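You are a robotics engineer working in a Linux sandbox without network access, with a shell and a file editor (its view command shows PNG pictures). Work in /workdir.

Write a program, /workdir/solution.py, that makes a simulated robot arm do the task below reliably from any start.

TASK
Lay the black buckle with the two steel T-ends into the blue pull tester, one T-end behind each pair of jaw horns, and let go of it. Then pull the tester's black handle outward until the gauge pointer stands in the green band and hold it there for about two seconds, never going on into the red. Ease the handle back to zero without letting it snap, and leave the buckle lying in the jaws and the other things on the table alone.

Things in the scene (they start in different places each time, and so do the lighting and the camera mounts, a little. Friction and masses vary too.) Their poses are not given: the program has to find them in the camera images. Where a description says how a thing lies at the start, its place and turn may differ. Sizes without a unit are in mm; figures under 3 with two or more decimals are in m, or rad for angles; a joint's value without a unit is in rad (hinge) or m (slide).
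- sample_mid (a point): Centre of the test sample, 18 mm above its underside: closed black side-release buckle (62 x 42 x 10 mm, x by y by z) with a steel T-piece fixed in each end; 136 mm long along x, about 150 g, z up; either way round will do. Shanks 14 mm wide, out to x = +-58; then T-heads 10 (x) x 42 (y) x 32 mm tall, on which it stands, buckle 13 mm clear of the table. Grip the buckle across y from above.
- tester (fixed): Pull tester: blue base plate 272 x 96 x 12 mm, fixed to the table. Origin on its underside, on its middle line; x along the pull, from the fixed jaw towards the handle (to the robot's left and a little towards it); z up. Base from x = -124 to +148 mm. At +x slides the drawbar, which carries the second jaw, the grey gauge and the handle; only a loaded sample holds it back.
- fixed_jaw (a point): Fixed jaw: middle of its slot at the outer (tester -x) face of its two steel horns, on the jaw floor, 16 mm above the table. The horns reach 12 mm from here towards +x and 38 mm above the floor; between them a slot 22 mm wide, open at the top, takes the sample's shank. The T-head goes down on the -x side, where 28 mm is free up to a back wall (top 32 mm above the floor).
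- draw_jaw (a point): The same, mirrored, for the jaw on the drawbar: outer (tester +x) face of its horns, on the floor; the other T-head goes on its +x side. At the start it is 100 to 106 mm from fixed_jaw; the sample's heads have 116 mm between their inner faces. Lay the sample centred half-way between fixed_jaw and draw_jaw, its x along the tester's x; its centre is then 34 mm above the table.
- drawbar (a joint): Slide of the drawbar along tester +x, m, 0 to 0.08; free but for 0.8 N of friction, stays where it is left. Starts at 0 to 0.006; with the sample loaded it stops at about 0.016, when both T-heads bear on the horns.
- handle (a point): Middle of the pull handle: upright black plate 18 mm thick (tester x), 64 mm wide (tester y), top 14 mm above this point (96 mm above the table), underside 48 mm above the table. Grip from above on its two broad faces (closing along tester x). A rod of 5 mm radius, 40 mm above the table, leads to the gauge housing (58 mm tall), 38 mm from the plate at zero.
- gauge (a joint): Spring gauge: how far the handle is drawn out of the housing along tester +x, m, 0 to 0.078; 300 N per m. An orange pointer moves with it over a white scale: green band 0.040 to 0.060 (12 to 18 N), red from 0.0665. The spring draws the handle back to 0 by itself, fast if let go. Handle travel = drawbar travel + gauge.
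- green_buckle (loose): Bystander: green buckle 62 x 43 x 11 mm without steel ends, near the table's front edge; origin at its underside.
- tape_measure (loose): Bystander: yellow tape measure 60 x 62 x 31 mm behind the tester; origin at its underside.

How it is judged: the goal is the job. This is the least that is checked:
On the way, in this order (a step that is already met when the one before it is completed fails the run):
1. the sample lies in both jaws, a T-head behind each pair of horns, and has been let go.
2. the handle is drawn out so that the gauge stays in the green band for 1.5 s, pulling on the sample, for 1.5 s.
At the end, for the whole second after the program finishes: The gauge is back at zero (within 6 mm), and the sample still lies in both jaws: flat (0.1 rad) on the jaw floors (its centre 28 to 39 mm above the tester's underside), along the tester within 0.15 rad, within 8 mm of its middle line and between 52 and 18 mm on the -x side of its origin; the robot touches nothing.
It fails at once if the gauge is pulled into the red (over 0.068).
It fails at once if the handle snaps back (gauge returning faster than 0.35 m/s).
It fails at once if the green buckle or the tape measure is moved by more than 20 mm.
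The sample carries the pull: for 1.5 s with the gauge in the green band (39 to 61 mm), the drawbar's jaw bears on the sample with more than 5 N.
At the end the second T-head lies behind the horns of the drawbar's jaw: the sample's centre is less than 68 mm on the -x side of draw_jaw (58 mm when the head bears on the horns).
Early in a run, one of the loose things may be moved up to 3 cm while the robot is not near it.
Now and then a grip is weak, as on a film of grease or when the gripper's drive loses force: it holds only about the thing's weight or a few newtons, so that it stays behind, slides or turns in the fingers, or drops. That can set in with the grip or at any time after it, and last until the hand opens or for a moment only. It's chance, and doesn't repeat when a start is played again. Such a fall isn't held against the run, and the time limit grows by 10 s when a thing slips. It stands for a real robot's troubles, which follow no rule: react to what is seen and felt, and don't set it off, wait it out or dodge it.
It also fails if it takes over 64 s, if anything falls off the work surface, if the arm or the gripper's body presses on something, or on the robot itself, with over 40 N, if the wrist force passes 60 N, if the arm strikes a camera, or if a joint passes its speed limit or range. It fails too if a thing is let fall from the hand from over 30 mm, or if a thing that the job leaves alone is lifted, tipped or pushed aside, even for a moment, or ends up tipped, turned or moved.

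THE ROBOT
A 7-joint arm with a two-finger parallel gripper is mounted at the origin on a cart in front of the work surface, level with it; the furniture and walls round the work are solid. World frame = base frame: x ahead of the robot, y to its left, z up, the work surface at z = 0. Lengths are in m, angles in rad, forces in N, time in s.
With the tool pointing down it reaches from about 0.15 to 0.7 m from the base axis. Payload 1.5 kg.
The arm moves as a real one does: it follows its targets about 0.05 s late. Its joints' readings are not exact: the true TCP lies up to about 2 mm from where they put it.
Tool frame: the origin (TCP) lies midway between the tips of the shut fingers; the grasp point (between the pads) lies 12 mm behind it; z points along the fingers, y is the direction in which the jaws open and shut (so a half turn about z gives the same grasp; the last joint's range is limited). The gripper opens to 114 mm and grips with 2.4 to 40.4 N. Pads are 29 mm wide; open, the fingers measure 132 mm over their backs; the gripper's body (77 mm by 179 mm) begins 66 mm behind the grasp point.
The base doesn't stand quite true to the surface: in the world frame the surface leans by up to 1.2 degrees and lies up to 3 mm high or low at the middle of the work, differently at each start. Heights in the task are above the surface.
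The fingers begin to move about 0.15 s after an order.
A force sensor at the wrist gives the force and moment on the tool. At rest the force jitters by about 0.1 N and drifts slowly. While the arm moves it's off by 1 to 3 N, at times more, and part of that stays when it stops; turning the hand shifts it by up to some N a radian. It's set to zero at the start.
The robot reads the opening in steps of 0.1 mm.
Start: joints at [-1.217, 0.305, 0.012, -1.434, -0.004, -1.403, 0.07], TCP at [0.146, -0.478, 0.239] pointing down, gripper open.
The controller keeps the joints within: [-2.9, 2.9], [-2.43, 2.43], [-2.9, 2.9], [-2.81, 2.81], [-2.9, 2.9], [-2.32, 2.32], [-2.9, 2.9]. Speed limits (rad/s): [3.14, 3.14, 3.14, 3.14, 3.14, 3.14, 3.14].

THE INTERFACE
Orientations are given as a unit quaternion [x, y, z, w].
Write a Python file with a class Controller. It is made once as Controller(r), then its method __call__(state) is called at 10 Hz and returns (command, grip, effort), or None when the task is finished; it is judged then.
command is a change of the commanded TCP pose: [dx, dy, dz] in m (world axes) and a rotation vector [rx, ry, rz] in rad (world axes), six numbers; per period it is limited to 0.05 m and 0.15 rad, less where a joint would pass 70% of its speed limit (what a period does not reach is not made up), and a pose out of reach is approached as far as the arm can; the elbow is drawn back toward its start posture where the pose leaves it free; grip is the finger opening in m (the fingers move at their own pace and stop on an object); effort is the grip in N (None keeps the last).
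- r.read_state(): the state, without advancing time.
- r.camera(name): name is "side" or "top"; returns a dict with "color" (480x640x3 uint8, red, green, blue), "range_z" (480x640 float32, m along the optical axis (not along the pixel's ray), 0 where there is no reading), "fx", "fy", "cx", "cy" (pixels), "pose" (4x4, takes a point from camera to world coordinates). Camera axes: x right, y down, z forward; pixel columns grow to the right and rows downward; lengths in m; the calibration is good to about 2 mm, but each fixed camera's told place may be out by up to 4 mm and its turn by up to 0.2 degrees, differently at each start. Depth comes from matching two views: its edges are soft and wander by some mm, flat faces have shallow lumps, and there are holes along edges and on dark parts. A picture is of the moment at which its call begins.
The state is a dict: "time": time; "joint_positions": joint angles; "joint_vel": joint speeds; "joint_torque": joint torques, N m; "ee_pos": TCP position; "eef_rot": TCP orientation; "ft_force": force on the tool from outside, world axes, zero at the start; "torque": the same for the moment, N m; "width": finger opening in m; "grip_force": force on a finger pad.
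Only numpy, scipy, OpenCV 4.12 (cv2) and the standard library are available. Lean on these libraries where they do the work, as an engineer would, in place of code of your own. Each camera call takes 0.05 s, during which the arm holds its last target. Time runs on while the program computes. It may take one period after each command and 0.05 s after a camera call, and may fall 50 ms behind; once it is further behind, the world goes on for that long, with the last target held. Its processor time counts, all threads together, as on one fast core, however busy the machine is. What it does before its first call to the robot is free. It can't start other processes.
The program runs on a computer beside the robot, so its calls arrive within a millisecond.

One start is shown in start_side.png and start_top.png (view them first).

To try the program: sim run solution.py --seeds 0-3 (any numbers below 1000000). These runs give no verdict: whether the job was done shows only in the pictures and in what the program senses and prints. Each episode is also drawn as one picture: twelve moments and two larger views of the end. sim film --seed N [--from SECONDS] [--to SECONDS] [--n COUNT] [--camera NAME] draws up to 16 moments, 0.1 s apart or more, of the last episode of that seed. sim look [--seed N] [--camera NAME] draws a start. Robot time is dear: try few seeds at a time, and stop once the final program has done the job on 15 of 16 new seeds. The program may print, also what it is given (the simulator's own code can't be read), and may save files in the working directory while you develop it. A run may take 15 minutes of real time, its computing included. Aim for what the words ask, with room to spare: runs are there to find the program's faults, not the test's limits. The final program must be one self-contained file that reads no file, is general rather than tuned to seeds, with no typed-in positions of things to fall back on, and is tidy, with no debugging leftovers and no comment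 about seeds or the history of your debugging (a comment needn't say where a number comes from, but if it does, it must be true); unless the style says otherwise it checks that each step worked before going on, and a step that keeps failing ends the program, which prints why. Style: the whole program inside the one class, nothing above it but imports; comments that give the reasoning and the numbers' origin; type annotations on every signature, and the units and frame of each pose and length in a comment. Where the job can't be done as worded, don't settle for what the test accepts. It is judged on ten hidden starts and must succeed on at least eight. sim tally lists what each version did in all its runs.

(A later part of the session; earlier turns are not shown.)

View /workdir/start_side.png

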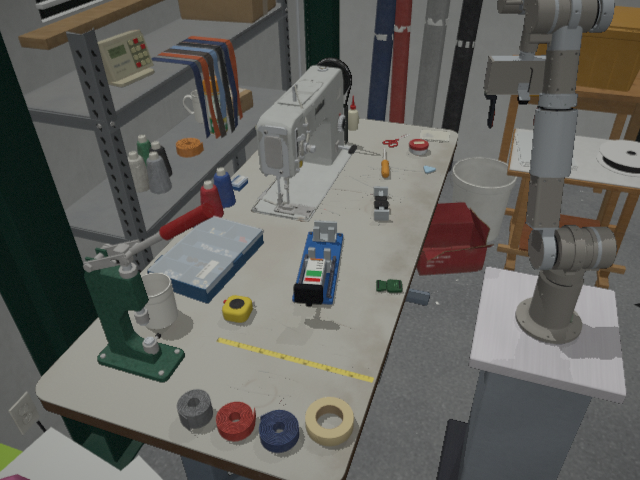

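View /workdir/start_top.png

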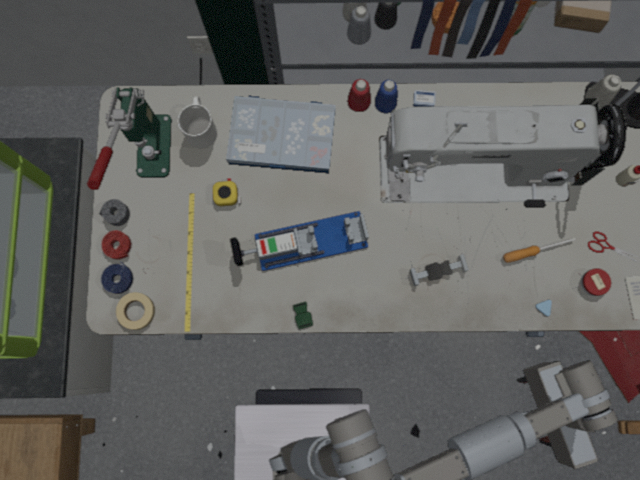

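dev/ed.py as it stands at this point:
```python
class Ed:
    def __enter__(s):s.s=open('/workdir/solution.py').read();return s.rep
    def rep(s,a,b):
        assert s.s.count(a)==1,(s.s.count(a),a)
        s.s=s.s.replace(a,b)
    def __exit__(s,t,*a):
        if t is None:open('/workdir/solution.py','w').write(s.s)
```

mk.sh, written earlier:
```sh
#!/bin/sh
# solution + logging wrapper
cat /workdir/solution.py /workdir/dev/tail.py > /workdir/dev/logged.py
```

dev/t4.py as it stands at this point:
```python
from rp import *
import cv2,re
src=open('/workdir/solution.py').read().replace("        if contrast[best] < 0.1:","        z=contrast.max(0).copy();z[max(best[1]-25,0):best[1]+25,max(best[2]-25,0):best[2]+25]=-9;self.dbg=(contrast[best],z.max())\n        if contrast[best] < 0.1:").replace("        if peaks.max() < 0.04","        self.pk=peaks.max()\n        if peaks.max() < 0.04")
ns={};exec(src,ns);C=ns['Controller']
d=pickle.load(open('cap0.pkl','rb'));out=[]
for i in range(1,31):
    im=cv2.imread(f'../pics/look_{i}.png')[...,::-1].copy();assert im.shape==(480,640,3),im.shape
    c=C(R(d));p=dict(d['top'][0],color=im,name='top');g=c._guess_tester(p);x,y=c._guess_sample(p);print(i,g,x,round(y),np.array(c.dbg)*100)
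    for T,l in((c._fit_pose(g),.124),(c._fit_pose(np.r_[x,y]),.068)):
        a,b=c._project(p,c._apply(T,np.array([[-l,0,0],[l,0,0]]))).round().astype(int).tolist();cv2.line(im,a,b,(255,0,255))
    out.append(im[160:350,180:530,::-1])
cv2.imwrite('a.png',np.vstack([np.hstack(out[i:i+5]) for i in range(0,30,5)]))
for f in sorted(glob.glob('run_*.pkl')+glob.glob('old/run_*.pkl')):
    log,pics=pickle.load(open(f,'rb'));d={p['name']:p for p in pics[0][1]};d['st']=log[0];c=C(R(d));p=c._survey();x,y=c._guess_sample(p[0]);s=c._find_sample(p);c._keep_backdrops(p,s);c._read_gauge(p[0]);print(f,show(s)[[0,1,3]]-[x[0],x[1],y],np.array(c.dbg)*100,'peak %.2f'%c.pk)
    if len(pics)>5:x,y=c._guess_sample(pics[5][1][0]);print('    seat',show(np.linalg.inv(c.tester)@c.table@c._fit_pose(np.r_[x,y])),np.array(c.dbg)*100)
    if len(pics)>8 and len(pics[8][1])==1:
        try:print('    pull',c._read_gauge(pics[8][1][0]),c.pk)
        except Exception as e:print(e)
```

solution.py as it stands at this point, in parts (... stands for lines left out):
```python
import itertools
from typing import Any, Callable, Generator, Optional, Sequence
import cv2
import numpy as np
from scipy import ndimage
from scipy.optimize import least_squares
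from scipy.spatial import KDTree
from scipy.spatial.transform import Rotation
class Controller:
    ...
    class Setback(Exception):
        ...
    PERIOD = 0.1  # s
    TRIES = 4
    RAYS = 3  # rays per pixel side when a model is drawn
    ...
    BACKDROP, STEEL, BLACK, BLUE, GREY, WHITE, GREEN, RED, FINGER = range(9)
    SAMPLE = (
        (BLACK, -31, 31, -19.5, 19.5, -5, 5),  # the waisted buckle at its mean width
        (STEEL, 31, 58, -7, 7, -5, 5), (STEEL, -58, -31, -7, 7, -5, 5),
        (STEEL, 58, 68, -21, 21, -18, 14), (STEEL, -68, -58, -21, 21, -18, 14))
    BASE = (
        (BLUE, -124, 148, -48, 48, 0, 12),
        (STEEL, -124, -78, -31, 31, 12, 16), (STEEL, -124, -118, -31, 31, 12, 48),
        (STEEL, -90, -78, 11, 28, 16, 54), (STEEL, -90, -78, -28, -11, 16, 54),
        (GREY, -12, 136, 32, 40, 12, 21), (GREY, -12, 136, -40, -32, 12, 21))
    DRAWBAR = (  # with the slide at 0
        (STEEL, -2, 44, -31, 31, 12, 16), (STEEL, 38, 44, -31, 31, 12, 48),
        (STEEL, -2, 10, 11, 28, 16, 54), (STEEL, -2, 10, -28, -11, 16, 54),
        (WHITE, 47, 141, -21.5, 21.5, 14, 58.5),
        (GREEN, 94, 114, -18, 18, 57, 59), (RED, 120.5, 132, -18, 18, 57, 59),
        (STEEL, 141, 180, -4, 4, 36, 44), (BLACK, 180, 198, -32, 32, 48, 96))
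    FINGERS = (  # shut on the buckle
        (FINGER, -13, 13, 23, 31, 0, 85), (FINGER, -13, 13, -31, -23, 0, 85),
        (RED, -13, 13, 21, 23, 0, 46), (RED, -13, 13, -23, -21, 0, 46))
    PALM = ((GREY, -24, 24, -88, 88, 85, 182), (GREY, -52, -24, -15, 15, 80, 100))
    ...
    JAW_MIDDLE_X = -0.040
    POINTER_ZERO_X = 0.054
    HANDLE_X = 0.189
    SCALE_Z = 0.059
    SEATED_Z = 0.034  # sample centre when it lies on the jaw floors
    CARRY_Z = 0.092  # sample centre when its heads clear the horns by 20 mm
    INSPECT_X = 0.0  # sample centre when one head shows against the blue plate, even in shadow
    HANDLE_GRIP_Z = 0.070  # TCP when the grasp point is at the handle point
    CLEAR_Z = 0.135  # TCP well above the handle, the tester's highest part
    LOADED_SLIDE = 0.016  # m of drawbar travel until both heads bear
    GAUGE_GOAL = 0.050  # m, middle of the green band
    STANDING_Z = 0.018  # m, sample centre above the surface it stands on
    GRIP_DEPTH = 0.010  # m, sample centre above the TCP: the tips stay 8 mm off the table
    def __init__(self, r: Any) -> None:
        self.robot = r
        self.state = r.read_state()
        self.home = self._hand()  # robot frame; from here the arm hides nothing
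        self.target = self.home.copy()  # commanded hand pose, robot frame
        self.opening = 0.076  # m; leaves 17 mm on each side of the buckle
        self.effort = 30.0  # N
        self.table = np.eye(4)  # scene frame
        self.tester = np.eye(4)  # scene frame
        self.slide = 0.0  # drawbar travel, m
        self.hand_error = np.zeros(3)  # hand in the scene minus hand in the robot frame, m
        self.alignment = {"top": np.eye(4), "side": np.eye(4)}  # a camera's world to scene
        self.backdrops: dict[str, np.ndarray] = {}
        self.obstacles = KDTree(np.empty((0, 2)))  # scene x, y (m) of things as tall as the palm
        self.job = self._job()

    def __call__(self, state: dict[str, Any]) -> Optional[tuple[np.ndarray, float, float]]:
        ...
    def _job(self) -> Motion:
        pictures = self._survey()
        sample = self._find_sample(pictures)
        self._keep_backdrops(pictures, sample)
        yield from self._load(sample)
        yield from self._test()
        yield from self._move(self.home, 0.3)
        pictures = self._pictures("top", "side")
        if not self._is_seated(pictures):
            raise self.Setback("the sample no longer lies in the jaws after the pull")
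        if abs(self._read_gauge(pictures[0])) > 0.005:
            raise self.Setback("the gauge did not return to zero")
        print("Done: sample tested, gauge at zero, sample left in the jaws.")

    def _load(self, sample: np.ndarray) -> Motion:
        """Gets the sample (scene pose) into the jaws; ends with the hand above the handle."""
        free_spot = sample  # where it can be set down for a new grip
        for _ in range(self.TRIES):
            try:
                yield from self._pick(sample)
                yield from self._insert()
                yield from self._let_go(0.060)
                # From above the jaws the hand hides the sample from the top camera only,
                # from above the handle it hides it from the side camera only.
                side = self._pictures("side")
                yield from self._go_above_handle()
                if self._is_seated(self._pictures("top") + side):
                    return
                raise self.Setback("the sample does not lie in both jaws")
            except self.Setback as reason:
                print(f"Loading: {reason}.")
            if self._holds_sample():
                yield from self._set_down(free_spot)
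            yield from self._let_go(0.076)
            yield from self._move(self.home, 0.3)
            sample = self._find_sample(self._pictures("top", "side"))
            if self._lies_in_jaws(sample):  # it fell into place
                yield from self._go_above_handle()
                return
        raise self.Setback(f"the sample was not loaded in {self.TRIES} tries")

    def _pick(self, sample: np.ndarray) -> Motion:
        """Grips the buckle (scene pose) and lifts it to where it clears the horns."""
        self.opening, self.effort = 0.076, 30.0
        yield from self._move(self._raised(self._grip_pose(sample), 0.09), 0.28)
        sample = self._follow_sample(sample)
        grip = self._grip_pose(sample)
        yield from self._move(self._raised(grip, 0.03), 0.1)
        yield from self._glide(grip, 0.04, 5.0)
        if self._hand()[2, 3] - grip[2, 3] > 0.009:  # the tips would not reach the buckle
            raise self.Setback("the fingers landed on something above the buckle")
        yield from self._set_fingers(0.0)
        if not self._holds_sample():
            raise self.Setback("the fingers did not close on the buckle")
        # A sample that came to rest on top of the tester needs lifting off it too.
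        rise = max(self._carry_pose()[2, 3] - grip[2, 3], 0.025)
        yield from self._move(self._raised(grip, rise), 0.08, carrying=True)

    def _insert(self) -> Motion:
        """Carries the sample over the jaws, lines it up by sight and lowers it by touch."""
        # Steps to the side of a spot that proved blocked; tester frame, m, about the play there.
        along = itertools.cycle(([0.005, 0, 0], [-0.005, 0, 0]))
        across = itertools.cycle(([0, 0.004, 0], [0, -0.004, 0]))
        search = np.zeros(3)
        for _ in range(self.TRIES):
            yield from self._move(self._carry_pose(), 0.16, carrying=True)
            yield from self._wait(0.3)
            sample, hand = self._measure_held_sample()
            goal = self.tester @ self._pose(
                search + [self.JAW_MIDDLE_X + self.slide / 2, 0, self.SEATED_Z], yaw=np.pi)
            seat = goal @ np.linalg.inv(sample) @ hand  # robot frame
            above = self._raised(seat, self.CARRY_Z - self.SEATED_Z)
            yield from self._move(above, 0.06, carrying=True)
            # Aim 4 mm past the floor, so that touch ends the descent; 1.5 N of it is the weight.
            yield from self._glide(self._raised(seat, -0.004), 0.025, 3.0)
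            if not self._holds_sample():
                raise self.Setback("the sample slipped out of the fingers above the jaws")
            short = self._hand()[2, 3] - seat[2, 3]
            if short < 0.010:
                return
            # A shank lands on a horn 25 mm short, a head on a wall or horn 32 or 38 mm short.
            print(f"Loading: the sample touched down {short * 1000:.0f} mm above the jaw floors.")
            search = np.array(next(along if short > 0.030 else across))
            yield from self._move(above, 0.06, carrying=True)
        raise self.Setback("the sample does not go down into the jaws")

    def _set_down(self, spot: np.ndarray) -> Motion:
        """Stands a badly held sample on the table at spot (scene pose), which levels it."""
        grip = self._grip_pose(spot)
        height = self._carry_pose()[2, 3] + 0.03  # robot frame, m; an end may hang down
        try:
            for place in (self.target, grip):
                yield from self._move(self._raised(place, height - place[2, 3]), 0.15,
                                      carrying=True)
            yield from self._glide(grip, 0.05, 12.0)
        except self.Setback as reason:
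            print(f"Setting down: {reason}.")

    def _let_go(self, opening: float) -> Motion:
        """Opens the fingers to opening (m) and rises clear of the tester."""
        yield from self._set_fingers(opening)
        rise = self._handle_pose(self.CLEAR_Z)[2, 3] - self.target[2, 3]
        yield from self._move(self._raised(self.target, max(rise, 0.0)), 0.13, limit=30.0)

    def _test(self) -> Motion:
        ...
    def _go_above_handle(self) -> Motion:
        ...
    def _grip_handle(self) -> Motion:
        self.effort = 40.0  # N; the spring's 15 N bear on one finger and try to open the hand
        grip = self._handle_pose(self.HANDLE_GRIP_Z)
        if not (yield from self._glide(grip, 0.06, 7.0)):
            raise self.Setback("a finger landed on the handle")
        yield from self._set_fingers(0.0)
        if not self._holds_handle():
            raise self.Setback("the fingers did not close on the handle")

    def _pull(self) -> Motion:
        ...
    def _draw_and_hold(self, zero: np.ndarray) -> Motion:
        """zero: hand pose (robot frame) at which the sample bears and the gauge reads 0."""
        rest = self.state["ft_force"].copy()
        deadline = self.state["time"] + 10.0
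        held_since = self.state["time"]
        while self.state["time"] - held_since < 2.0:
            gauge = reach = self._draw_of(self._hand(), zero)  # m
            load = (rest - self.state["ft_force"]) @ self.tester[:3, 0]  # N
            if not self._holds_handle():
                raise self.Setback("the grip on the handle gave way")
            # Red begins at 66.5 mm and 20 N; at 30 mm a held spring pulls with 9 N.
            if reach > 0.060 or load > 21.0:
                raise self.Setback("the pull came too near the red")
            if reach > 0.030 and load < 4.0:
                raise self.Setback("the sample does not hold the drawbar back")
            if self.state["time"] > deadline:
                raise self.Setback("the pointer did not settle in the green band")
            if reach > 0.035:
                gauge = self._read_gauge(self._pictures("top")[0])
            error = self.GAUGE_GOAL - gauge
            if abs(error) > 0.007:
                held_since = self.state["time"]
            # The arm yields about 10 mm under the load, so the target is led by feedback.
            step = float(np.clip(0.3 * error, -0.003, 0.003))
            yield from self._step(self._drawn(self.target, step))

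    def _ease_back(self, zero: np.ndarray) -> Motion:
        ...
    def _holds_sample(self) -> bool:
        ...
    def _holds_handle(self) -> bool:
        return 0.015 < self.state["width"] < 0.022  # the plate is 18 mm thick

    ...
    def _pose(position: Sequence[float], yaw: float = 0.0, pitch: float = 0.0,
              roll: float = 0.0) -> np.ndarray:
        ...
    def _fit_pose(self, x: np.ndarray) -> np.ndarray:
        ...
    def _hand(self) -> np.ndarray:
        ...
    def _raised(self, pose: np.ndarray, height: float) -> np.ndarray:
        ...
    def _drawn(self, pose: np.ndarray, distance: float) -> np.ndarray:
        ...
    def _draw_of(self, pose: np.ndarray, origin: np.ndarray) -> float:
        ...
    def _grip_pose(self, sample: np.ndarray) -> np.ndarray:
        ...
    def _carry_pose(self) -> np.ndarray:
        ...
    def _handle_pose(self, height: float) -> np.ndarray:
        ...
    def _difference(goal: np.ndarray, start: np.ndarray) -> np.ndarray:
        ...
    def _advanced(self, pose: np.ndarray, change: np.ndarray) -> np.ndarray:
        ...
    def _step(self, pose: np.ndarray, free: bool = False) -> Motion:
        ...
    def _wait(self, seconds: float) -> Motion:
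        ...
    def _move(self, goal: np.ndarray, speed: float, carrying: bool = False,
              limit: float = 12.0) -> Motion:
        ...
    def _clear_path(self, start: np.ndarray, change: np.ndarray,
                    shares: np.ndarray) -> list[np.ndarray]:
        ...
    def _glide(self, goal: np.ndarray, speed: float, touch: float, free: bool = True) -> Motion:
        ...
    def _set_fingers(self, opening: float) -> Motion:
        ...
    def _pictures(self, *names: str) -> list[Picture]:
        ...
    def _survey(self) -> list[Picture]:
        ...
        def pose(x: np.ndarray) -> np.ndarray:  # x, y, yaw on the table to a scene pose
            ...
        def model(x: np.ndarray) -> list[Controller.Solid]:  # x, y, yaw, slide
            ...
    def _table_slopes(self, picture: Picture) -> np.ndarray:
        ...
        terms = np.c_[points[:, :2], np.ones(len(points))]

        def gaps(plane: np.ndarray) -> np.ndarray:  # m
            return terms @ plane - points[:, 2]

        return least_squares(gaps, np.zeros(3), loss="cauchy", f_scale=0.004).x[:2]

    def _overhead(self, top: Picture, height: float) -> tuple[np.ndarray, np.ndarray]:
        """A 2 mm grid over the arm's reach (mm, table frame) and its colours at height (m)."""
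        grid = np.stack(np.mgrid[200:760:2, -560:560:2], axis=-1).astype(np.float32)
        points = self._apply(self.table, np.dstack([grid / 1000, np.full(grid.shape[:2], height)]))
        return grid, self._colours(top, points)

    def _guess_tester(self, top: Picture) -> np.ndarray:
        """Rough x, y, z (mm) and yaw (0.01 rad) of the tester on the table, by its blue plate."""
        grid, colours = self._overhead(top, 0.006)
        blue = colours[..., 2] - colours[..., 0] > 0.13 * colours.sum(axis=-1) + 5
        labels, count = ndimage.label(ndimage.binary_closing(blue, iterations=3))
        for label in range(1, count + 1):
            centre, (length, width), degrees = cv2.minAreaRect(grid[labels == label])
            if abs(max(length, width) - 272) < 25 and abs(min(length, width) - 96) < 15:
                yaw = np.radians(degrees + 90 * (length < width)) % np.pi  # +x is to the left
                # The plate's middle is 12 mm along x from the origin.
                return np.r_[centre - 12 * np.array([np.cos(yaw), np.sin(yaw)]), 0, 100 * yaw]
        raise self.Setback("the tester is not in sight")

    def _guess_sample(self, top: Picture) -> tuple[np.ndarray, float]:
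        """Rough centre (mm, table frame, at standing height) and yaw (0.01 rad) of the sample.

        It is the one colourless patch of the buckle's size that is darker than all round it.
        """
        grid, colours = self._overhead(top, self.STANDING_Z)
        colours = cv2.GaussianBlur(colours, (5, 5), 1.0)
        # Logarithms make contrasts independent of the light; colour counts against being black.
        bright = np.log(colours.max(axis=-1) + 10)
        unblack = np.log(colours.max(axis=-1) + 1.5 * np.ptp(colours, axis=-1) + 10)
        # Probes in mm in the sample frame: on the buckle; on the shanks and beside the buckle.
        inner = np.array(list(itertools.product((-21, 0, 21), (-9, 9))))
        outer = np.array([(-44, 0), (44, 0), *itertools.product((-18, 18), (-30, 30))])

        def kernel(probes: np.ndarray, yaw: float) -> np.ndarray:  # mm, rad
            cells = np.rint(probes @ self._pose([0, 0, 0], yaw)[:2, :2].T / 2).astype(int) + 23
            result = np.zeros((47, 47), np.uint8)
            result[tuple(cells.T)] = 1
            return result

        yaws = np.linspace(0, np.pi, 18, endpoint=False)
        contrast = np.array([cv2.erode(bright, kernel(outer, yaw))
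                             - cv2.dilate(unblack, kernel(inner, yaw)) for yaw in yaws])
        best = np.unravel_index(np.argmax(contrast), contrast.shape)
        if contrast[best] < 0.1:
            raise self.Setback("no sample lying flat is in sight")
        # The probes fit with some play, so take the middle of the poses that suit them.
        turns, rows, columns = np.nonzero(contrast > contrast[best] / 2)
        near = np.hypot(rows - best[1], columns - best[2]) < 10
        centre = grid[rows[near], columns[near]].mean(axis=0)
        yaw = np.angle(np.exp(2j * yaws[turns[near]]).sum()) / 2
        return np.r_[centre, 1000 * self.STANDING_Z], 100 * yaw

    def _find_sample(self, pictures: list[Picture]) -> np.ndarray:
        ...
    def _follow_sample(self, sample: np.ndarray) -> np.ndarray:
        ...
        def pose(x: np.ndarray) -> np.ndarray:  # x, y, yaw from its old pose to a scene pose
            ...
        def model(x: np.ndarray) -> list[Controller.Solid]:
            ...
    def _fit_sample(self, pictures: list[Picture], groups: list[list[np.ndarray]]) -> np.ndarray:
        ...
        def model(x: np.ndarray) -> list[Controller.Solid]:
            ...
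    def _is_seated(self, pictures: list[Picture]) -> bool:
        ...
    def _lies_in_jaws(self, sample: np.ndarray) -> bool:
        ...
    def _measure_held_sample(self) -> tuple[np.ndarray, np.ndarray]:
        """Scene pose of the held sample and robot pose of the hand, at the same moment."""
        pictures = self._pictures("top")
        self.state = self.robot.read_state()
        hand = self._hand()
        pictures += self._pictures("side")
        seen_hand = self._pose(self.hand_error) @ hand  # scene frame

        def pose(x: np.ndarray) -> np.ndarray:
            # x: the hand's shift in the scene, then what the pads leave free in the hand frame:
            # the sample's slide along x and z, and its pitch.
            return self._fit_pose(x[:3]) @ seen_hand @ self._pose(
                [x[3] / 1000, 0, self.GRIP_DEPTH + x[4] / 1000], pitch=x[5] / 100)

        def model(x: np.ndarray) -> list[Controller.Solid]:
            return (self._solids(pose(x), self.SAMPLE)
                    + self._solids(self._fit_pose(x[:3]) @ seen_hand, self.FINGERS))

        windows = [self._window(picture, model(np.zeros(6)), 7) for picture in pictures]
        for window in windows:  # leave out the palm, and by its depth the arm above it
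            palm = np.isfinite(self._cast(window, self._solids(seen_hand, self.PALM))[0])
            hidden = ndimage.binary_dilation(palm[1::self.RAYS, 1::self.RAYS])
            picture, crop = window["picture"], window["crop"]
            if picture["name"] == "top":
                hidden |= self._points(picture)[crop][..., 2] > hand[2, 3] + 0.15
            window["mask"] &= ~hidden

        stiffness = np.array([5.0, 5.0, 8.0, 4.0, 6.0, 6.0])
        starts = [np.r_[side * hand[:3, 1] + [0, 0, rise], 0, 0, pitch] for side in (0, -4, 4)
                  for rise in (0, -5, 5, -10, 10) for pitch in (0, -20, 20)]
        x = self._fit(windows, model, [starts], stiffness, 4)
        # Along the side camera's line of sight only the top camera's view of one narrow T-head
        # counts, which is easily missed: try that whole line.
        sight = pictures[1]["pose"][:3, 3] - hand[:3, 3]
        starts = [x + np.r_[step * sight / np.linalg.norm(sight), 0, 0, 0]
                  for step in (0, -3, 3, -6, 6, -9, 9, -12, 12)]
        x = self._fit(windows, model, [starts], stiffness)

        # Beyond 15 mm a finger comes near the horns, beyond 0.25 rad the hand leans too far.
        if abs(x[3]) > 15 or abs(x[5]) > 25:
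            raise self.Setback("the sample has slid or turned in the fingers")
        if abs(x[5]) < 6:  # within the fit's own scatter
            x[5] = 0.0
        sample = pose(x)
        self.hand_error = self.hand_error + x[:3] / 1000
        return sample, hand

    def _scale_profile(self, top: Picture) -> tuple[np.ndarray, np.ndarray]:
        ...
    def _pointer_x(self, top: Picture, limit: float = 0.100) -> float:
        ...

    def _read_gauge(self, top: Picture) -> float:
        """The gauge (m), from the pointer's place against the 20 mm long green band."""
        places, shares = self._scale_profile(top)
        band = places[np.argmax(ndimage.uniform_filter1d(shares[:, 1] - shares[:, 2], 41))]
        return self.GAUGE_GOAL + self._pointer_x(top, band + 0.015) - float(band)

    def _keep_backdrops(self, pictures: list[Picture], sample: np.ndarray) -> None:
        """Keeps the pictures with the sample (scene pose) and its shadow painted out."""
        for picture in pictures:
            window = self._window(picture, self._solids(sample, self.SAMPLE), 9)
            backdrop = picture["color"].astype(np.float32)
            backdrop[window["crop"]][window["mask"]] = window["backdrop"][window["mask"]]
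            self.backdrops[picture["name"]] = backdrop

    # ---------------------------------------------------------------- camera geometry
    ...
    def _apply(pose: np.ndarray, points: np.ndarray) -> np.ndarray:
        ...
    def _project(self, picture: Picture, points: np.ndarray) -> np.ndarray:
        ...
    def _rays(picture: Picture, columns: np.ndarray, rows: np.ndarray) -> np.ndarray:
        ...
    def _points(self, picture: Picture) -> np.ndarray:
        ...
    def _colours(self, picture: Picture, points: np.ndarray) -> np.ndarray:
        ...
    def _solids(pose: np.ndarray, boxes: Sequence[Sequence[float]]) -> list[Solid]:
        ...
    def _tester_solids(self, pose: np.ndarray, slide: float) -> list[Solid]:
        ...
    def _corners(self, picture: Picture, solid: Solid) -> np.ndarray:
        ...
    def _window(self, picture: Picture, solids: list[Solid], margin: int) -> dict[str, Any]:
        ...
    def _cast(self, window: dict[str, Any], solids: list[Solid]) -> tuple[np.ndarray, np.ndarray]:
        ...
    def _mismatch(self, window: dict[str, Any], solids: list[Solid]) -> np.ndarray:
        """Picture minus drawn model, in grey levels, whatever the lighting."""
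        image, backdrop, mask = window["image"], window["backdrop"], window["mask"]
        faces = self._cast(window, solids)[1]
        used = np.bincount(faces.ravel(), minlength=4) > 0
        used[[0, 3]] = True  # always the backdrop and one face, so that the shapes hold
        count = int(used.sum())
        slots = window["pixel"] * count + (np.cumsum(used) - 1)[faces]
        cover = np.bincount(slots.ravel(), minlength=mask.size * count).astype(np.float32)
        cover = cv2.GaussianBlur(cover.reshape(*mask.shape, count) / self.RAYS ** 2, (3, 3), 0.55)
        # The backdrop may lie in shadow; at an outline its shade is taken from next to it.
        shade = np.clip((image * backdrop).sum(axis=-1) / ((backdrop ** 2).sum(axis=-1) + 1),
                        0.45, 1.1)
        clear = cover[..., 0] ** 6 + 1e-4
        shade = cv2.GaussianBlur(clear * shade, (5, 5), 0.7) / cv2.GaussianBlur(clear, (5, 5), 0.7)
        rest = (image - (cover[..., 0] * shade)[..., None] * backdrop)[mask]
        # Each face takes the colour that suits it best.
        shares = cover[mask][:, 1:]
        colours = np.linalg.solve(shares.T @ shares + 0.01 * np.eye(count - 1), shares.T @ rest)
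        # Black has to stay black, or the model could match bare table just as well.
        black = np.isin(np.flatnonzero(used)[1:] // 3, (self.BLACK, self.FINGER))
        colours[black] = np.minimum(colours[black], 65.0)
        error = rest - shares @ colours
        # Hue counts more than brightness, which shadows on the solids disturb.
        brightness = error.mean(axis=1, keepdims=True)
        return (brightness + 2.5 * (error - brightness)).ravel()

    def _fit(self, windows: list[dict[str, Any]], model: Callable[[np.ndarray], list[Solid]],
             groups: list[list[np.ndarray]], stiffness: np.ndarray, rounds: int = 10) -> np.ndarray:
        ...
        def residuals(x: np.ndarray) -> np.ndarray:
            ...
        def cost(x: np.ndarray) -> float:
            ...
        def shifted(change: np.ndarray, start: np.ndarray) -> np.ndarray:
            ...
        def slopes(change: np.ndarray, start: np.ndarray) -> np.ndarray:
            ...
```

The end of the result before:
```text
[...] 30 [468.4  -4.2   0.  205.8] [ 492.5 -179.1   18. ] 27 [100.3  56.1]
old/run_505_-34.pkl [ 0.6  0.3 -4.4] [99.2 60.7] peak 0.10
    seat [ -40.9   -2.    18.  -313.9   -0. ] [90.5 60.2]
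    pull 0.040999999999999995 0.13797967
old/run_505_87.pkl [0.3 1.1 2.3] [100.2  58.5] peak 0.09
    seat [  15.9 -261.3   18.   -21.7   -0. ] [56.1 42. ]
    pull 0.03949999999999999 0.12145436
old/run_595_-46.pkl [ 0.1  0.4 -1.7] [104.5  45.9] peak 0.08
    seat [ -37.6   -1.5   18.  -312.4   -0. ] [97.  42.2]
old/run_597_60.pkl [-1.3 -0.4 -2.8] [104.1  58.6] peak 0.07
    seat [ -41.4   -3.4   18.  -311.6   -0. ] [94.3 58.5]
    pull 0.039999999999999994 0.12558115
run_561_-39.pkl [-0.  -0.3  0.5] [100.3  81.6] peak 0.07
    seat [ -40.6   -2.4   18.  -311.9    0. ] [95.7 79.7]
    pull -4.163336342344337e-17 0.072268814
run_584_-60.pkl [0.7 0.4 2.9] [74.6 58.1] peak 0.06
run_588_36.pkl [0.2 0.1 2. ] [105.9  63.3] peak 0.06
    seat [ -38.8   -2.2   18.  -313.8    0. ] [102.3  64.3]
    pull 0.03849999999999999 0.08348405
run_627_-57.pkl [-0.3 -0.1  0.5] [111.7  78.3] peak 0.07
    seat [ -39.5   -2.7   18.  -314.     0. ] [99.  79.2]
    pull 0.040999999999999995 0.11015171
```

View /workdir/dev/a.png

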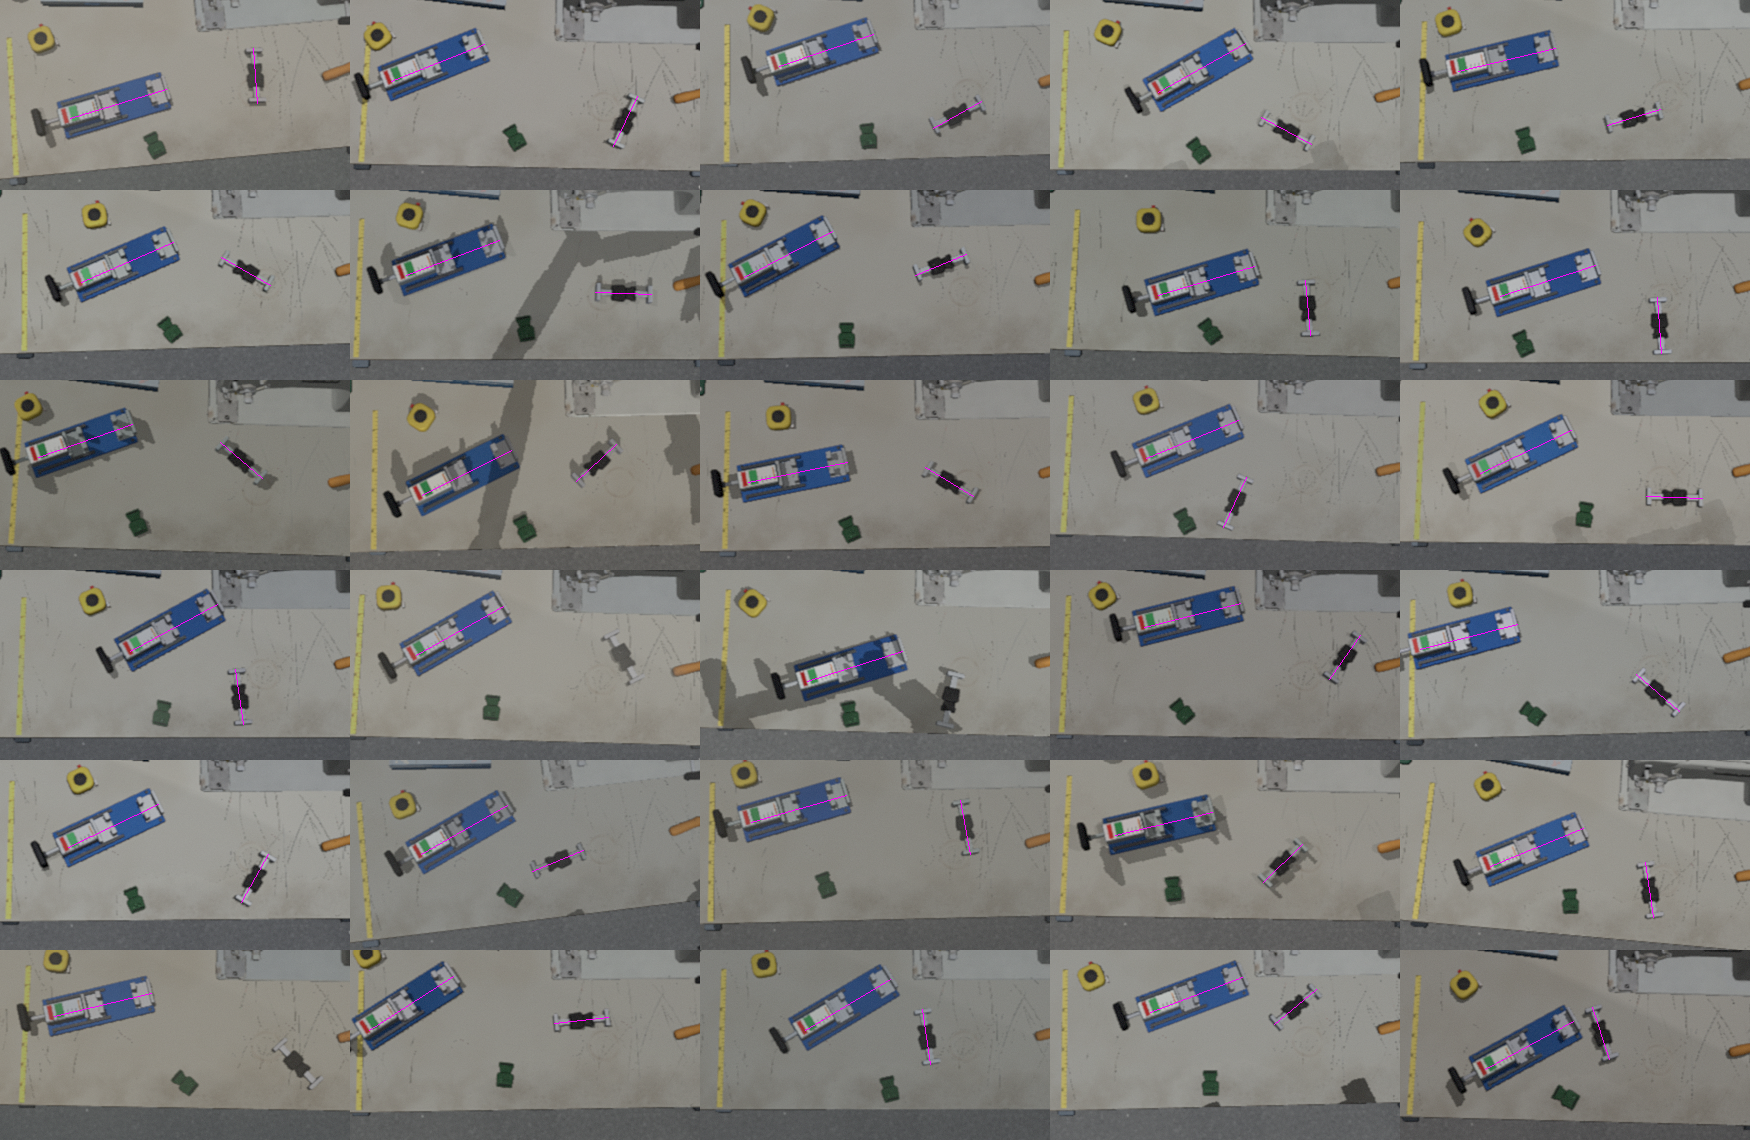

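```bash
cd /workdir/dev; python3 - <<'E'
from ed import Ed
with Ed() as rep:
    rep('''    def _overhead(self, top: Picture, height: float) -> tuple[np.ndarray, np.ndarray]:
        """A 2 mm grid over the arm's reach (mm, table frame) and its colours at height (m)."""
''','''    def _overhead(self, height: float) -> tuple[np.ndarray, np.ndarray]:
        """A 2 mm grid over the arm's reach (mm, table frame) and its scene points at height (m)."""
''')
    rep("return grid, self._colours(top, points)","return grid, points")
    rep('''        grid, colours = self._overhead(top, 0.006)
''','''        grid, points = self._overhead(0.006)
        colours = self._colours(top, points)
''')
    rep('''        grid, colours = self._overhead(top, self.STANDING_Z)
        colours = cv2.GaussianBlur(colours, (5, 5), 1.0)
''','''        grid, points = self._overhead(self.STANDING_Z)
        colours = cv2.GaussianBlur(self._colours(top, points), (5, 5), 1.0)
''')
    rep('''        # Probes in mm''','''        # Rule out the green buckle, and by depth the floor and all that is taller than the tester.
        heights = np.where(top["range_z"] > 0, self._points(top)[..., 2], 0).astype(np.float32)
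        heights = cv2.remap(heights, self._project(top, points).astype(np.float32), None,
                            cv2.INTER_NEAREST)
        green = colours[..., 1] - colours[..., ::2].max(axis=-1) > 10
        unblack[green | (heights < -0.04) | (heights > 0.11)] = np.log(255)
        # Probes in mm''')
    rep("cv2.erode(bright, kernel(outer, yaw))","cv2.erode(bright, kernel(outer, yaw), borderValue=0)")
    rep('''        colours[black] = np.minimum(colours[black], 65.0)''','''        colours[black] = np.minimum(colours[black], self.black_levels[window["picture"]["name"]])''')
    rep('''        self.obstacles = KDTree(np.empty''','''        self.black_levels = {"top": 255.0, "side": 255.0}  # the brightest that black may look
        self.obstacles = KDTree(np.empty''')
    rep('''    def _keep_backdrops(self, pictures: list[Picture], sample: np.ndarray) -> None:
        """Keeps the pictures with the sample (scene pose) and its shadow painted out."""
        for picture in pictures:
''','''    def _learn_looks(self, pictures: list[Picture], sample: np.ndarray) -> None:
        """Notes how black the sample (scene pose) looks, and each view with it painted out."""
        spots = self._apply(sample, np.array([[[x, 0, 0.005] for x in (-0.015, 0, 0.015)]]))
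        for picture in pictures:
            # Glare can turn the buckle grey; otherwise black stays below level 60.
            level = float(np.median(self._colours(picture, spots)))
            self.black_levels[picture["name"]] = max(60.0, 1.1 * level)
''')
    rep("self._keep_backdrops(pictures, sample)","self._learn_looks(pictures, sample)")
    rep("if peaks.max() < 0.04","if peaks.max() < 0.02")
E
sed -i 's/_keep_backdrops/_learn_looks/' *.py; sed -i 's/peaks.max() < 0.04/peaks.max() < 0.02/g' t4.py
python3 - <<'E'
s=open('t4.py').read()
s=s.replace("color=im,name='top')","color=im,name='top',range_z=d['top'][0]['range_z']*0)").replace("    for T,l in","""    m=lambda x:c._tester_solids(c._fit_pose(np.r_[x[:2],0,x[2]]),x[3]/1e3);x0=np.r_[g[[0,1,3]],3];f=c._fit([c._window(p,m(x0),7)],m,[[x0]],np.zeros(4));c.tester=c._fit_pose(np.r_[f[:2],0,f[2]]);print('      d %.1f gauge %.1f peak %.3f'%(f[3],c._read_gauge(p)*1e3,c.pk))
    for T,l in""")
open('t4.py','w').write(s)
E
OMP_NUM_THREADS=1 python3 t4.py | paste - - | cut -c1-170
```

```text
1 [447.3  23.9   0.  183.9] [ 509.4 -313.3   18. ] 2 [60.  19.3]	      d 3.1 gauge 1.0 peak 0.062
2 [551.8  98.3   0.  193.8] [ 396.9 -357.    18. ] -49 [103.8  45.9]	      d -1.1 gauge 1.5 peak 0.068
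3 [581.6   1.8   0.  188.3] [ 412.7 -314.6   18. ] -109 [75.4 36.8]	      d 4.0 gauge 1.0 peak 0.052
4 [537.3 -60.4   0.  207.3] [ 374.5 -261.5   18. ] 105 [107.4  38.1]	      d -1.8 gauge 1.0 peak 0.071
5 [558.4  52.5   0.  179.2] [ 407.  -256.6   18. ] -130 [103.   38.4]	      d 1.5 gauge 0.5 peak 0.069
6 [526.    0.1   0.  196.1] [ 495.1 -290.2   18. ] 103 [108.6  39.5]	      d 0.6 gauge 0.5 peak 0.061
7 [537.9  61.1   0.  191.4] [ 440.9 -355.1   18. ] 151 [89.  25.7]	      d 2.4 gauge -0.0 peak 0.084
8 [548.8  97.8   0.  204.2] [ 511.5 -278.9   18. ] -120 [105.  32.]	      d -0.6 gauge 1.0 peak 0.060
9 [477.8 -69.8   0.  184.7] [ 405.7 -314.8   18. ] 3 [105.3  46.9]	      d 1.7 gauge -0.0 peak 0.071
10 [478.3 -49.2   0.  186.4] [ 361.9 -317.3   18. ] 4 [106.9  42.6]	      d 4.6 gauge -0.0 peak 0.059
11 [556.2 104.4   0.  189.7] [ 497.3 -278.2   18. ] 83 [102.1  27.1]	      d 0.9 gauge -0.0 peak 0.082
12 [475.3  27.2   0.  201.8] [ 491.4 -291.5   18. ] -85 [80.1 28.6]	      d 2.4 gauge -0.0 peak 0.093
13 [476.4  75.1   0.  175.2] [ 443.5 -297.    18. ] 100 [104.   32.9]	      d -0.3 gauge 1.0 peak 0.079
14 [558.8 -37.    0.  194.5] [ 398.  -137.9   18. ] -46 [90.4 30.5]	      d 1.4 gauge 1.0 peak 0.066
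15 [527.9   4.4   0.  199.9] [ 405.3 -355.8   18. ] 151 [107.4  38.5]	      d 3.1 gauge 0.5 peak 0.066
16 [ 560.5 -115.7    0.   205.8] [ 384.6 -269.4   18. ] 10 [105.8  34.2]	      d 1.7 gauge 0.5 peak 0.072
17 [555.8  43.5   0.  207.7] [ 481.4 -355.1   18. ] 49 [37.6 32.6]	      d 3.7 gauge -0.0 peak 0.061
18 [464.7 -66.4   0.  185.1] [ 377.  -293.8   18. ] -24 [71.1 22.6]	      d 2.7 gauge 1.0 peak 0.076
19 [593.9 -37.5   0.  179.8] [ 478.2 -409.5   18. ] -64 [111.2  29.7]	      d -0.5 gauge 1.0 peak 0.077
20 [542.1 146.4   0.  181.6] [ 393.3 -314.9   18. ] 82 [98.8 53.3]	      d -1.0 gauge 1.0 peak 0.063
21 [543.5  35.8   0.  199.7] [ 404.3 -308.    18. ] -56 [109.9  29.3]	      d 0.1 gauge 0.5 peak 0.073
22 [533.5  32.5   0.  208.1] [ 449.  -195.5   18. ] -120 [76.8 28.1]	      d 0.7 gauge 1.0 peak 0.067
23 [587.7  71.7   0.  183.4] [ 530.6 -339.5   18. ] 14 [65.5 28.4]	      d 0.6 gauge -0.0 peak 0.073
24 [548.2  34.    0.  178.5] [ 442.5 -256.7   18. ] -82 [71.5 30.5]	      d 3.2 gauge -0.0 peak 0.092
25 [487.7 -21.8   0.  194.1] [ 376.8 -293.1   18. ] 11 [103.1  29.7]	      d 1.6 gauge 0.5 peak 0.069
26 [570.4  60.5   0.  178.8] [ 412.6 -411.1   18. ] 72 [62.6 30.2]	      d 0.5 gauge 0.5 peak 0.072
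27 [577.5 163.6   0.  213.3] [ 523.1 -255.2   18. ] -147 [109.3  39.8]	      d -0.1 gauge -0.0 peak 0.073
28 [569.2 -51.3   0.  209.8] [ 482.8 -241.8   18. ] 12 [88.5 41.5]	      d 2.6 gauge -0.0 peak 0.075
29 [594.5 -48.1   0.  191.4] [ 556.7 -290.9   18. ] -90 [104.1  68.9]	      d 4.6 gauge -0.0 peak 0.071
30 [468.4  -4.2   0.  205.8] [ 492.5 -179.1   18. ] 27 [100.3  34.8]	      d 2.8 gauge -0.0 peak 0.084
old/run_505_-34.pkl [ 0.7  0.4 -4. ] [99.7 43.5] peak 0.10	    seat [ -40.7   -2.    18.  -313.9    0. ] [90.5 16.9]
    pull 0.041499999999999995 0.13763618	old/run_505_87.pkl [0.3 0.9 1.9] [100.6  11.9] peak 0.09
    seat [ -34.5   -1.6   18.  -312.6    0. ] [27.4  8.3]	    pull 0.039999999999999994 0.12388009
old/run_595_-46.pkl [ 0.1  1.  -1.2] [104.5  45.8] peak 0.08	    seat [ -37.6   -1.5   18.  -312.4   -0. ] [97.  26.9]
old/run_597_60.pkl [-1.2 -0.4 -2.6] [104.1  51.3] peak 0.07	    seat [ -41.4   -3.4   18.  -311.6   -0. ] [94.3 12.2]
    pull 0.039999999999999994 0.12558115	run_561_-39.pkl [-0.1 -0.2  0.6] [100.4  32.2] peak 0.07
    seat [ -40.7   -2.4   18.  -312.    -0. ] [95.7 20.2]	    pull -4.163336342344337e-17 0.072924644
run_584_-60.pkl [0.7 0.5 2.9] [74.6 16.8] peak 0.06	run_588_36.pkl [0.2 0.3 2.1] [105.4  32.7] peak 0.06
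    seat [ -38.9   -2.1   18.  -313.7   -0. ] [102.3  22.9]	    pull 0.03899999999999999 0.08180794
run_627_-57.pkl [-0.3 -0.2 -0. ] [111.2  28.1] peak 0.07	    seat [ -39.5   -2.7   18.  -314.     0. ] [99.  28.9]
    pull 0.040499999999999994 0.10875994
```

```bash
cd /workdir/dev; python3 - <<'E'
from ed import Ed
s=open('/workdir/solution.py').read()
def between(a,b):i=s.index(a);return s[i:s.index(b,i)]
with Ed() as rep:
    rep('''        bright = np.log(colours.max(axis=-1) + 10)
        unblack = np.log(colours.max(axis=-1) + 1.5 * np.ptp(colours, axis=-1) + 10)
        # Rule out the green buckle, and by depth the floor and all that is taller than the tester.
''','''        bright = np.log(colours.max(axis=-1) + 1.5 * np.ptp(colours, axis=-1) + 10)
        # Rule out the green buckle, the handle, and by depth the floor and all that is taller.
''')
    rep('''        unblack[green | (heights < -0.04) | (heights > 0.11)] = np.log(255)
''','''        local = self._apply(np.linalg.inv(self.tester), points)
        handle = (local[..., 0] > self.HANDLE_X - 0.03) & (np.abs(local[..., 1]) < 0.07)
        eligible = np.where(green | handle | (heights < -0.04) | (heights > 0.11), np.inf, bright)
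''')
    rep("cv2.dilate(unblack,","cv2.dilate(eligible,")
    rep(between('        self.opening, self.effort = 0.076, 30.0','    def _insert'),'''        self.opening, self.effort = self.gapes[0], 30.0
        yield from self._move(self._raised(self._grip_pose(sample), 0.09), 0.28)
        sample = self._follow_sample(sample)
        grip = self._grip_pose(sample)
        # The last 50 mm go by touch, as the tester's back wall may stand close by.
        yield from self._move(self._raised(grip, 0.05), 0.1)
        yield from self._glide(grip, 0.04, 5.0)
        if self._hand()[2, 3] - grip[2, 3] > 0.009:  # the tips would not reach the buckle
            self.gapes.reverse()
            raise self.Setback("the fingers landed on something above the buckle")
        yield from self._set_fingers(0.0)
        if not (self._holds_sample() and self._grips_firmly()):
            raise self.Setback("the fingers did not close firmly on the buckle")
        # A sample that came to rest on top of the tester needs lifting off it too.
        rise = max(self._carry_pose()[2, 3] - grip[2, 3], 0.025)
        yield from self._move(self._raised(grip, rise), 0.08, carrying=True)
        if not self._grips_firmly():
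            raise self.Setback("the grip on the buckle has weakened")

''')
    rep('''        self.opening = 0.076  # m; leaves 17 mm on each side of the buckle
''','''        # Openings (m) for the buckle: 12 mm spare on each side, or 7 mm where that is too wide.
        self.gapes = [0.066, 0.056]
        self.opening = self.gapes[0]  # m
''')
    rep("self._let_go(0.076)","self._let_go(0.060)")
    rep(between('        grip = self._grip_pose(spot)','    def _let_go'),'''        grip = self._grip_pose(spot)
        height = self._carry_pose()[2, 3] + 0.02  # robot frame, m; an end may hang down
        try:
            if np.linalg.norm(grip[:2, 3] - self.target[:2, 3]) > 0.04:
                for place in (self.target, grip):
                    yield from self._move(self._raised(place, height - place[2, 3]), 0.15,
                                          carrying=True)
            else:  # still where it was picked up, give or take the 3 cm it may have been moved
                grip = self._raised(self.target, grip[2, 3] - self.target[2, 3])
            yield from self._glide(grip, 0.05, 12.0)
        except self.Setback as reason:
            print(f"Setting down: {reason}.")

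''')
    rep('''        if not self._holds_handle():
            raise self.Setback("the fingers did not close on the handle")''','''        if not self._holds_handle():
            raise self.Setback("the fingers did not close firmly on the handle")''')
    rep('''        return 0.015 < self.state["width"] < 0.022  # the plate is 18 mm thick
''','''        return 0.015 < self.state["width"] < 0.022 and self._grips_firmly()  # an 18 mm plate

    def _grips_firmly(self) -> bool:
        return self.state["grip_force"] > 0.5 * self.effort
''')
    rep('''        for _ in range(self.TRIES):
            yield from self._move(self._carry_pose(), 0.16''','''        for _ in range(3):  # the spot itself and one to either side
            yield from self._move(self._carry_pose(), 0.16''')
    rep('''        along = itertools.cycle(([0.005, 0, 0], [-0.005, 0, 0]))
        across = itertools.cycle(([0, 0.004, 0], [0, -0.004, 0]))''','''        along = itertools.cycle(([-0.005, 0, 0], [0.005, 0, 0]))
        across = itertools.cycle(([0, -0.004, 0], [0, 0.004, 0]))''')
    rep("for pitch in (0, -20, 20)]","for pitch in (0, -20, 20, -40, 40)]")
E
python3 - <<'E'
s=open('/workdir/dev/t4.py').read()
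s=s.replace("g=c._guess_tester(p);","g=c._guess_tester(p);c.tester=c._fit_pose(g);")
s=s.replace("    m=lambda","    0 and 1#m=lambda")
open('/workdir/dev/t4.py','w').write(s)
E
OMP_NUM_THREADS=1 python3 t4.py | grep -v pull| sed 's/.*\] *\(-\?[0-9]* \)\?\[/[/' | paste - - - - - -
cat > inj.py <<'E'

Logged=Controller
class Controller(Logged):
    """Fault injection, chosen by the tester's place so that each seed gets another one."""
    Solid=Base.Solid
    fired=None
    def __call__(s,st):
        o=super().__call__(st)
        if o is None:return o
        c,g,e=o;mode=MODES[int(round(s.tester[0,3]*1e3))//1 if False else min(MODES,key=lambda k:np.hypot(*(np.array(k)-s.tester[:2,3]*1e3)))]
        p=np.linalg.inv(s.tester)@np.r_[st['ee_pos'],1];t=st['time']
        if s.fired is None:
            held=s._holds_sample() and p[2]>.06
            if (mode=='inspect' and held and abs(p[0])<.003) or (mode=='wall' and held and np.hypot(p[0]+.13,max(abs(p[1])-.04,0))<.02) or (mode=='carry' and held and p[2]>.075) or (mode=='handle' and len(s.gs)>8):
                s.fired=t;print('INJECT',mode,round(t,1),p[:3]*1e3)
        elif mode=='handle':
            if t<s.fired+3:
                if g==0:e=2.4
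                print('%.2f w %.1f x %.1f'%(t,st['width']*1e3,p[0]*1e3),st['ft_force'],'%.1f'%st['grip_force']) if t<s.fired+1.5 else 0
        elif t<s.fired+.3:g=.045
        return c,g,e
MODES={(561,-39):'inspect',(584,-60):'handle',(588,36):'wall',(505,87):'carry'}
E
sh mk.sh; cat logged.py inj.py > injected.py; rm run_*; cd ..; sim run dev/injected.py --seeds 4-6
```

```text
[64.7 27.7]	[113.8  45.6]	[82.8 35.2]	[114.5  40.6]	[110.7  21.7]	[115.9  45.2]
[94.1 39. ]	[111.6  49. ]	[110.3  31.5]	[114.8  37.7]	[108.3  49.4]	[89.1 31.4]
[105.7  51.4]	[95.7 35.8]	[113.7  46.4]	[113.3  41.4]	[47.5 45. ]	[79.7 32.1]
[117.3  33.4]	[105.9  32.9]	[116.7  34.1]	[82.3 28.2]	[72.4 36.7]	[85.4 37.8]
[114.4  37.7]	[74.9 42.6]	[114.5  33.8]	[93.3 27.7]	[109.2  34.9]	[109.4  37.7]
[103.9  40.7] peak 0.10	[99.5 41. ]	[102.9  29.7] peak 0.09	[89.9 31.1]	[113.5  37.3] peak 0.08	[113.3  34.7]
[110.2  34.5] peak 0.07	[107.1  28.5]	[114.9  54. ] peak 0.07	[110.8  50.4]	[81.3 31.8] peak 0.06	[113.8  37.7] peak 0.06
[118.4  31.9]	[113.2  41. ] peak 0.07	[111.5  35.5]			
seed 4: ran (31.86 s, 3.21 s of it while the program computed)
  peaks (forces smoothed over 0.04 s; joint_speed as a share of its limit): {'wrist_N': 17.16, 'joint_speed': 0.51}
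  printed:
    0.7 tester [588.9  36.2  -0.  178.4  -0.1] d 5.6
    0.9 sample [ 497.3 -327.8   19.3   98.7    0.7] local [-336.5  166.5   18.   -79.7   -0. ]
    9.0 held [ -1.8   1.7  92.8 313.7  -0. ] aim -37.2 err [-0.8 -0.9  0. ] inhand [-1.8 -0.  11.2 -0.  -0. ] w 42.4
    16.8 sample [ 596.9   -0.4   33.7 -136.4    0.2] local [-37.5   0.3  33.7 313.6   0. ]
    30.6 sample [ 595.9    5.1   33.2 -135.8    0.3] local [ -31.9    0.    33.3 -314.1    0.2]
    Done: sample tested, gauge at zero, sample left in the jaws.
    gauge [36.5 40.  41.5 42.5 43.5 44.5 45.5 46.5 47.5 48.  48.  48.5 49.  49.5 49.5 49.5 50.  -0. ]
    /workdir/dev/run_588_36.pkl
seed 5: ran (40.98 s, 6.03 s of it while the program computed)
  peaks (forces smoothed over 0.04 s; joint_speed as a share of its limit): {'wrist_N': 2.97, 'joint_speed': 0.49}
  printed:
    0.7 tester [561.5 -39.1   0.  186.4  -1.8] d 1.7
    0.9 sample [ 389.4 -235.2   14.7  125.    -1.7] local [-137.6  221.4   18.   -61.5    0. ]
    INJECT inspect 7.3 [-3.   5.  82.1]
    Loading: the sample has slid or turned in the fingers.
    Setting down: the sample slipped out of the fingers.
    13.1 sample [ 564.8  -49.7   54.3 -126.5   41.2] local [ -10.1   -0.3   54.4 -313.1   39.6]
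    Loading: the fingers did not close firmly on the buckle.
    22.1 sample [ 564.9  -49.6   54.1 -126.6   41.1] local [ -10.1   -0.5   54.3 -313.2   39.5]
    Loading: the fingers did not close firmly on the buckle.
    31.0 sample [ 565.   -49.6   53.9 -126.9   41. ] local [ -10.1   -0.6   54.1 -313.6   39.4]
    Loading: the fingers did not close firmly on the buckle.
    39.7 sample [ 565.2  -49.7   53.9 -127.4   40.5] local [ -10.2   -0.7   54.1 -314.1   38.9]
    Giving up: the sample was not loaded in 4 tries.
    gauge []
    /workdir/dev/run_561_-39.pkl
seed 6: ran (40.08 s, 3.13 s of it while the program computed)
  peaks (forces smoothed over 0.04 s; joint_speed as a share of its limit): {'wrist_N': 17.59, 'joint_speed': 0.51}
  printed:
    0.5 tester [584.8 -60.6   0.  190.   -0.5] d 0.7
    0.7 sample [ 449.5 -377.9   18.1  106.1    0.1] local [-256.6  230.6   18.   -83.8    0. ]
    8.6 held [ -1.4   0.3  91.6 314.    0.1] aim -39.6 err [ 2.  -0.3  1.1] inhand [-0.4  0.   8.9  0.  -0. ] w 42.4
    16.1 sample [ 597.6  -98.1   32.  -124.     0.6] local [ -39.5    0.2   32.2 -313.9    0.2]
    INJECT handle 21.4 [256.1   3.8  67.7]
    21.50 w 18.2 x 256.7 [  0.  -15.5  -8.2] 41.3
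    21.65 w 109.6 x 264.9 [-1.7 -6.6 -2. ] 2.3
    21.75 w 99.1 x 266.3 [-2.7 -6.5 -1.9] 2.5
    21.85 w 102.5 x 265.7 [-2.7 -5.2 -0.7] 2.3
    21.95 w 95.9 x 262.4 [-2.5 -4.8 -1.7] 2.4
    22.05 w 89.4 x 259.2 [-2.9 -5.8 -2.1] 2.4
    22.15 w 82.5 x 255.8 [-2.8 -6.4 -2.2] 2.4
    22.25 w 75.6 x 252.3 [-2.6 -5.7 -2.6] 2.4
    22.35 w 68.5 x 248.9 [-3.3 -5.8 -2.9] 2.4
    22.45 w 61.6 x 245.4 [-2.6 -5.4 -3.5] 2.4
    22.55 w 54.6 x 241.9 [-2.5 -5.1 -3.3] 2.4
    22.65 w 47.5 x 238.4 [-2.5 -5.  -3.7] 2.4
    22.75 w 40.4 x 234.9 [-2.4 -5.2 -3.5] 2.4
    Pulling: the grip on the handle gave way.
    38.8 sample [ 595.1  -91.    32.7 -123.8    0.9] local [ -32.     0.2   32.8 -313.8    0.4]
    Done: sample tested, gauge at zero, sample left in the jaws.
    gauge [36.  39.5 40.5 42.  43.5 45.  46.  47.  47.5 48.  37.  40.  41.5 42.5 44.  45.5 46.5 47.5 48.  48.5 49.  49.  49.5 49.5 49.5 49.5 49.5 -0. ]
    /workdir/dev/run_584_-60.pkl
seed 4 drawn, picture: /workdir/pics/film_18_4.png
seed 5 drawn, picture: /workdir/pics/film_18_5.png
seed 6 drawn, picture: /workdir/pics/film_18_6.png
3 run
```

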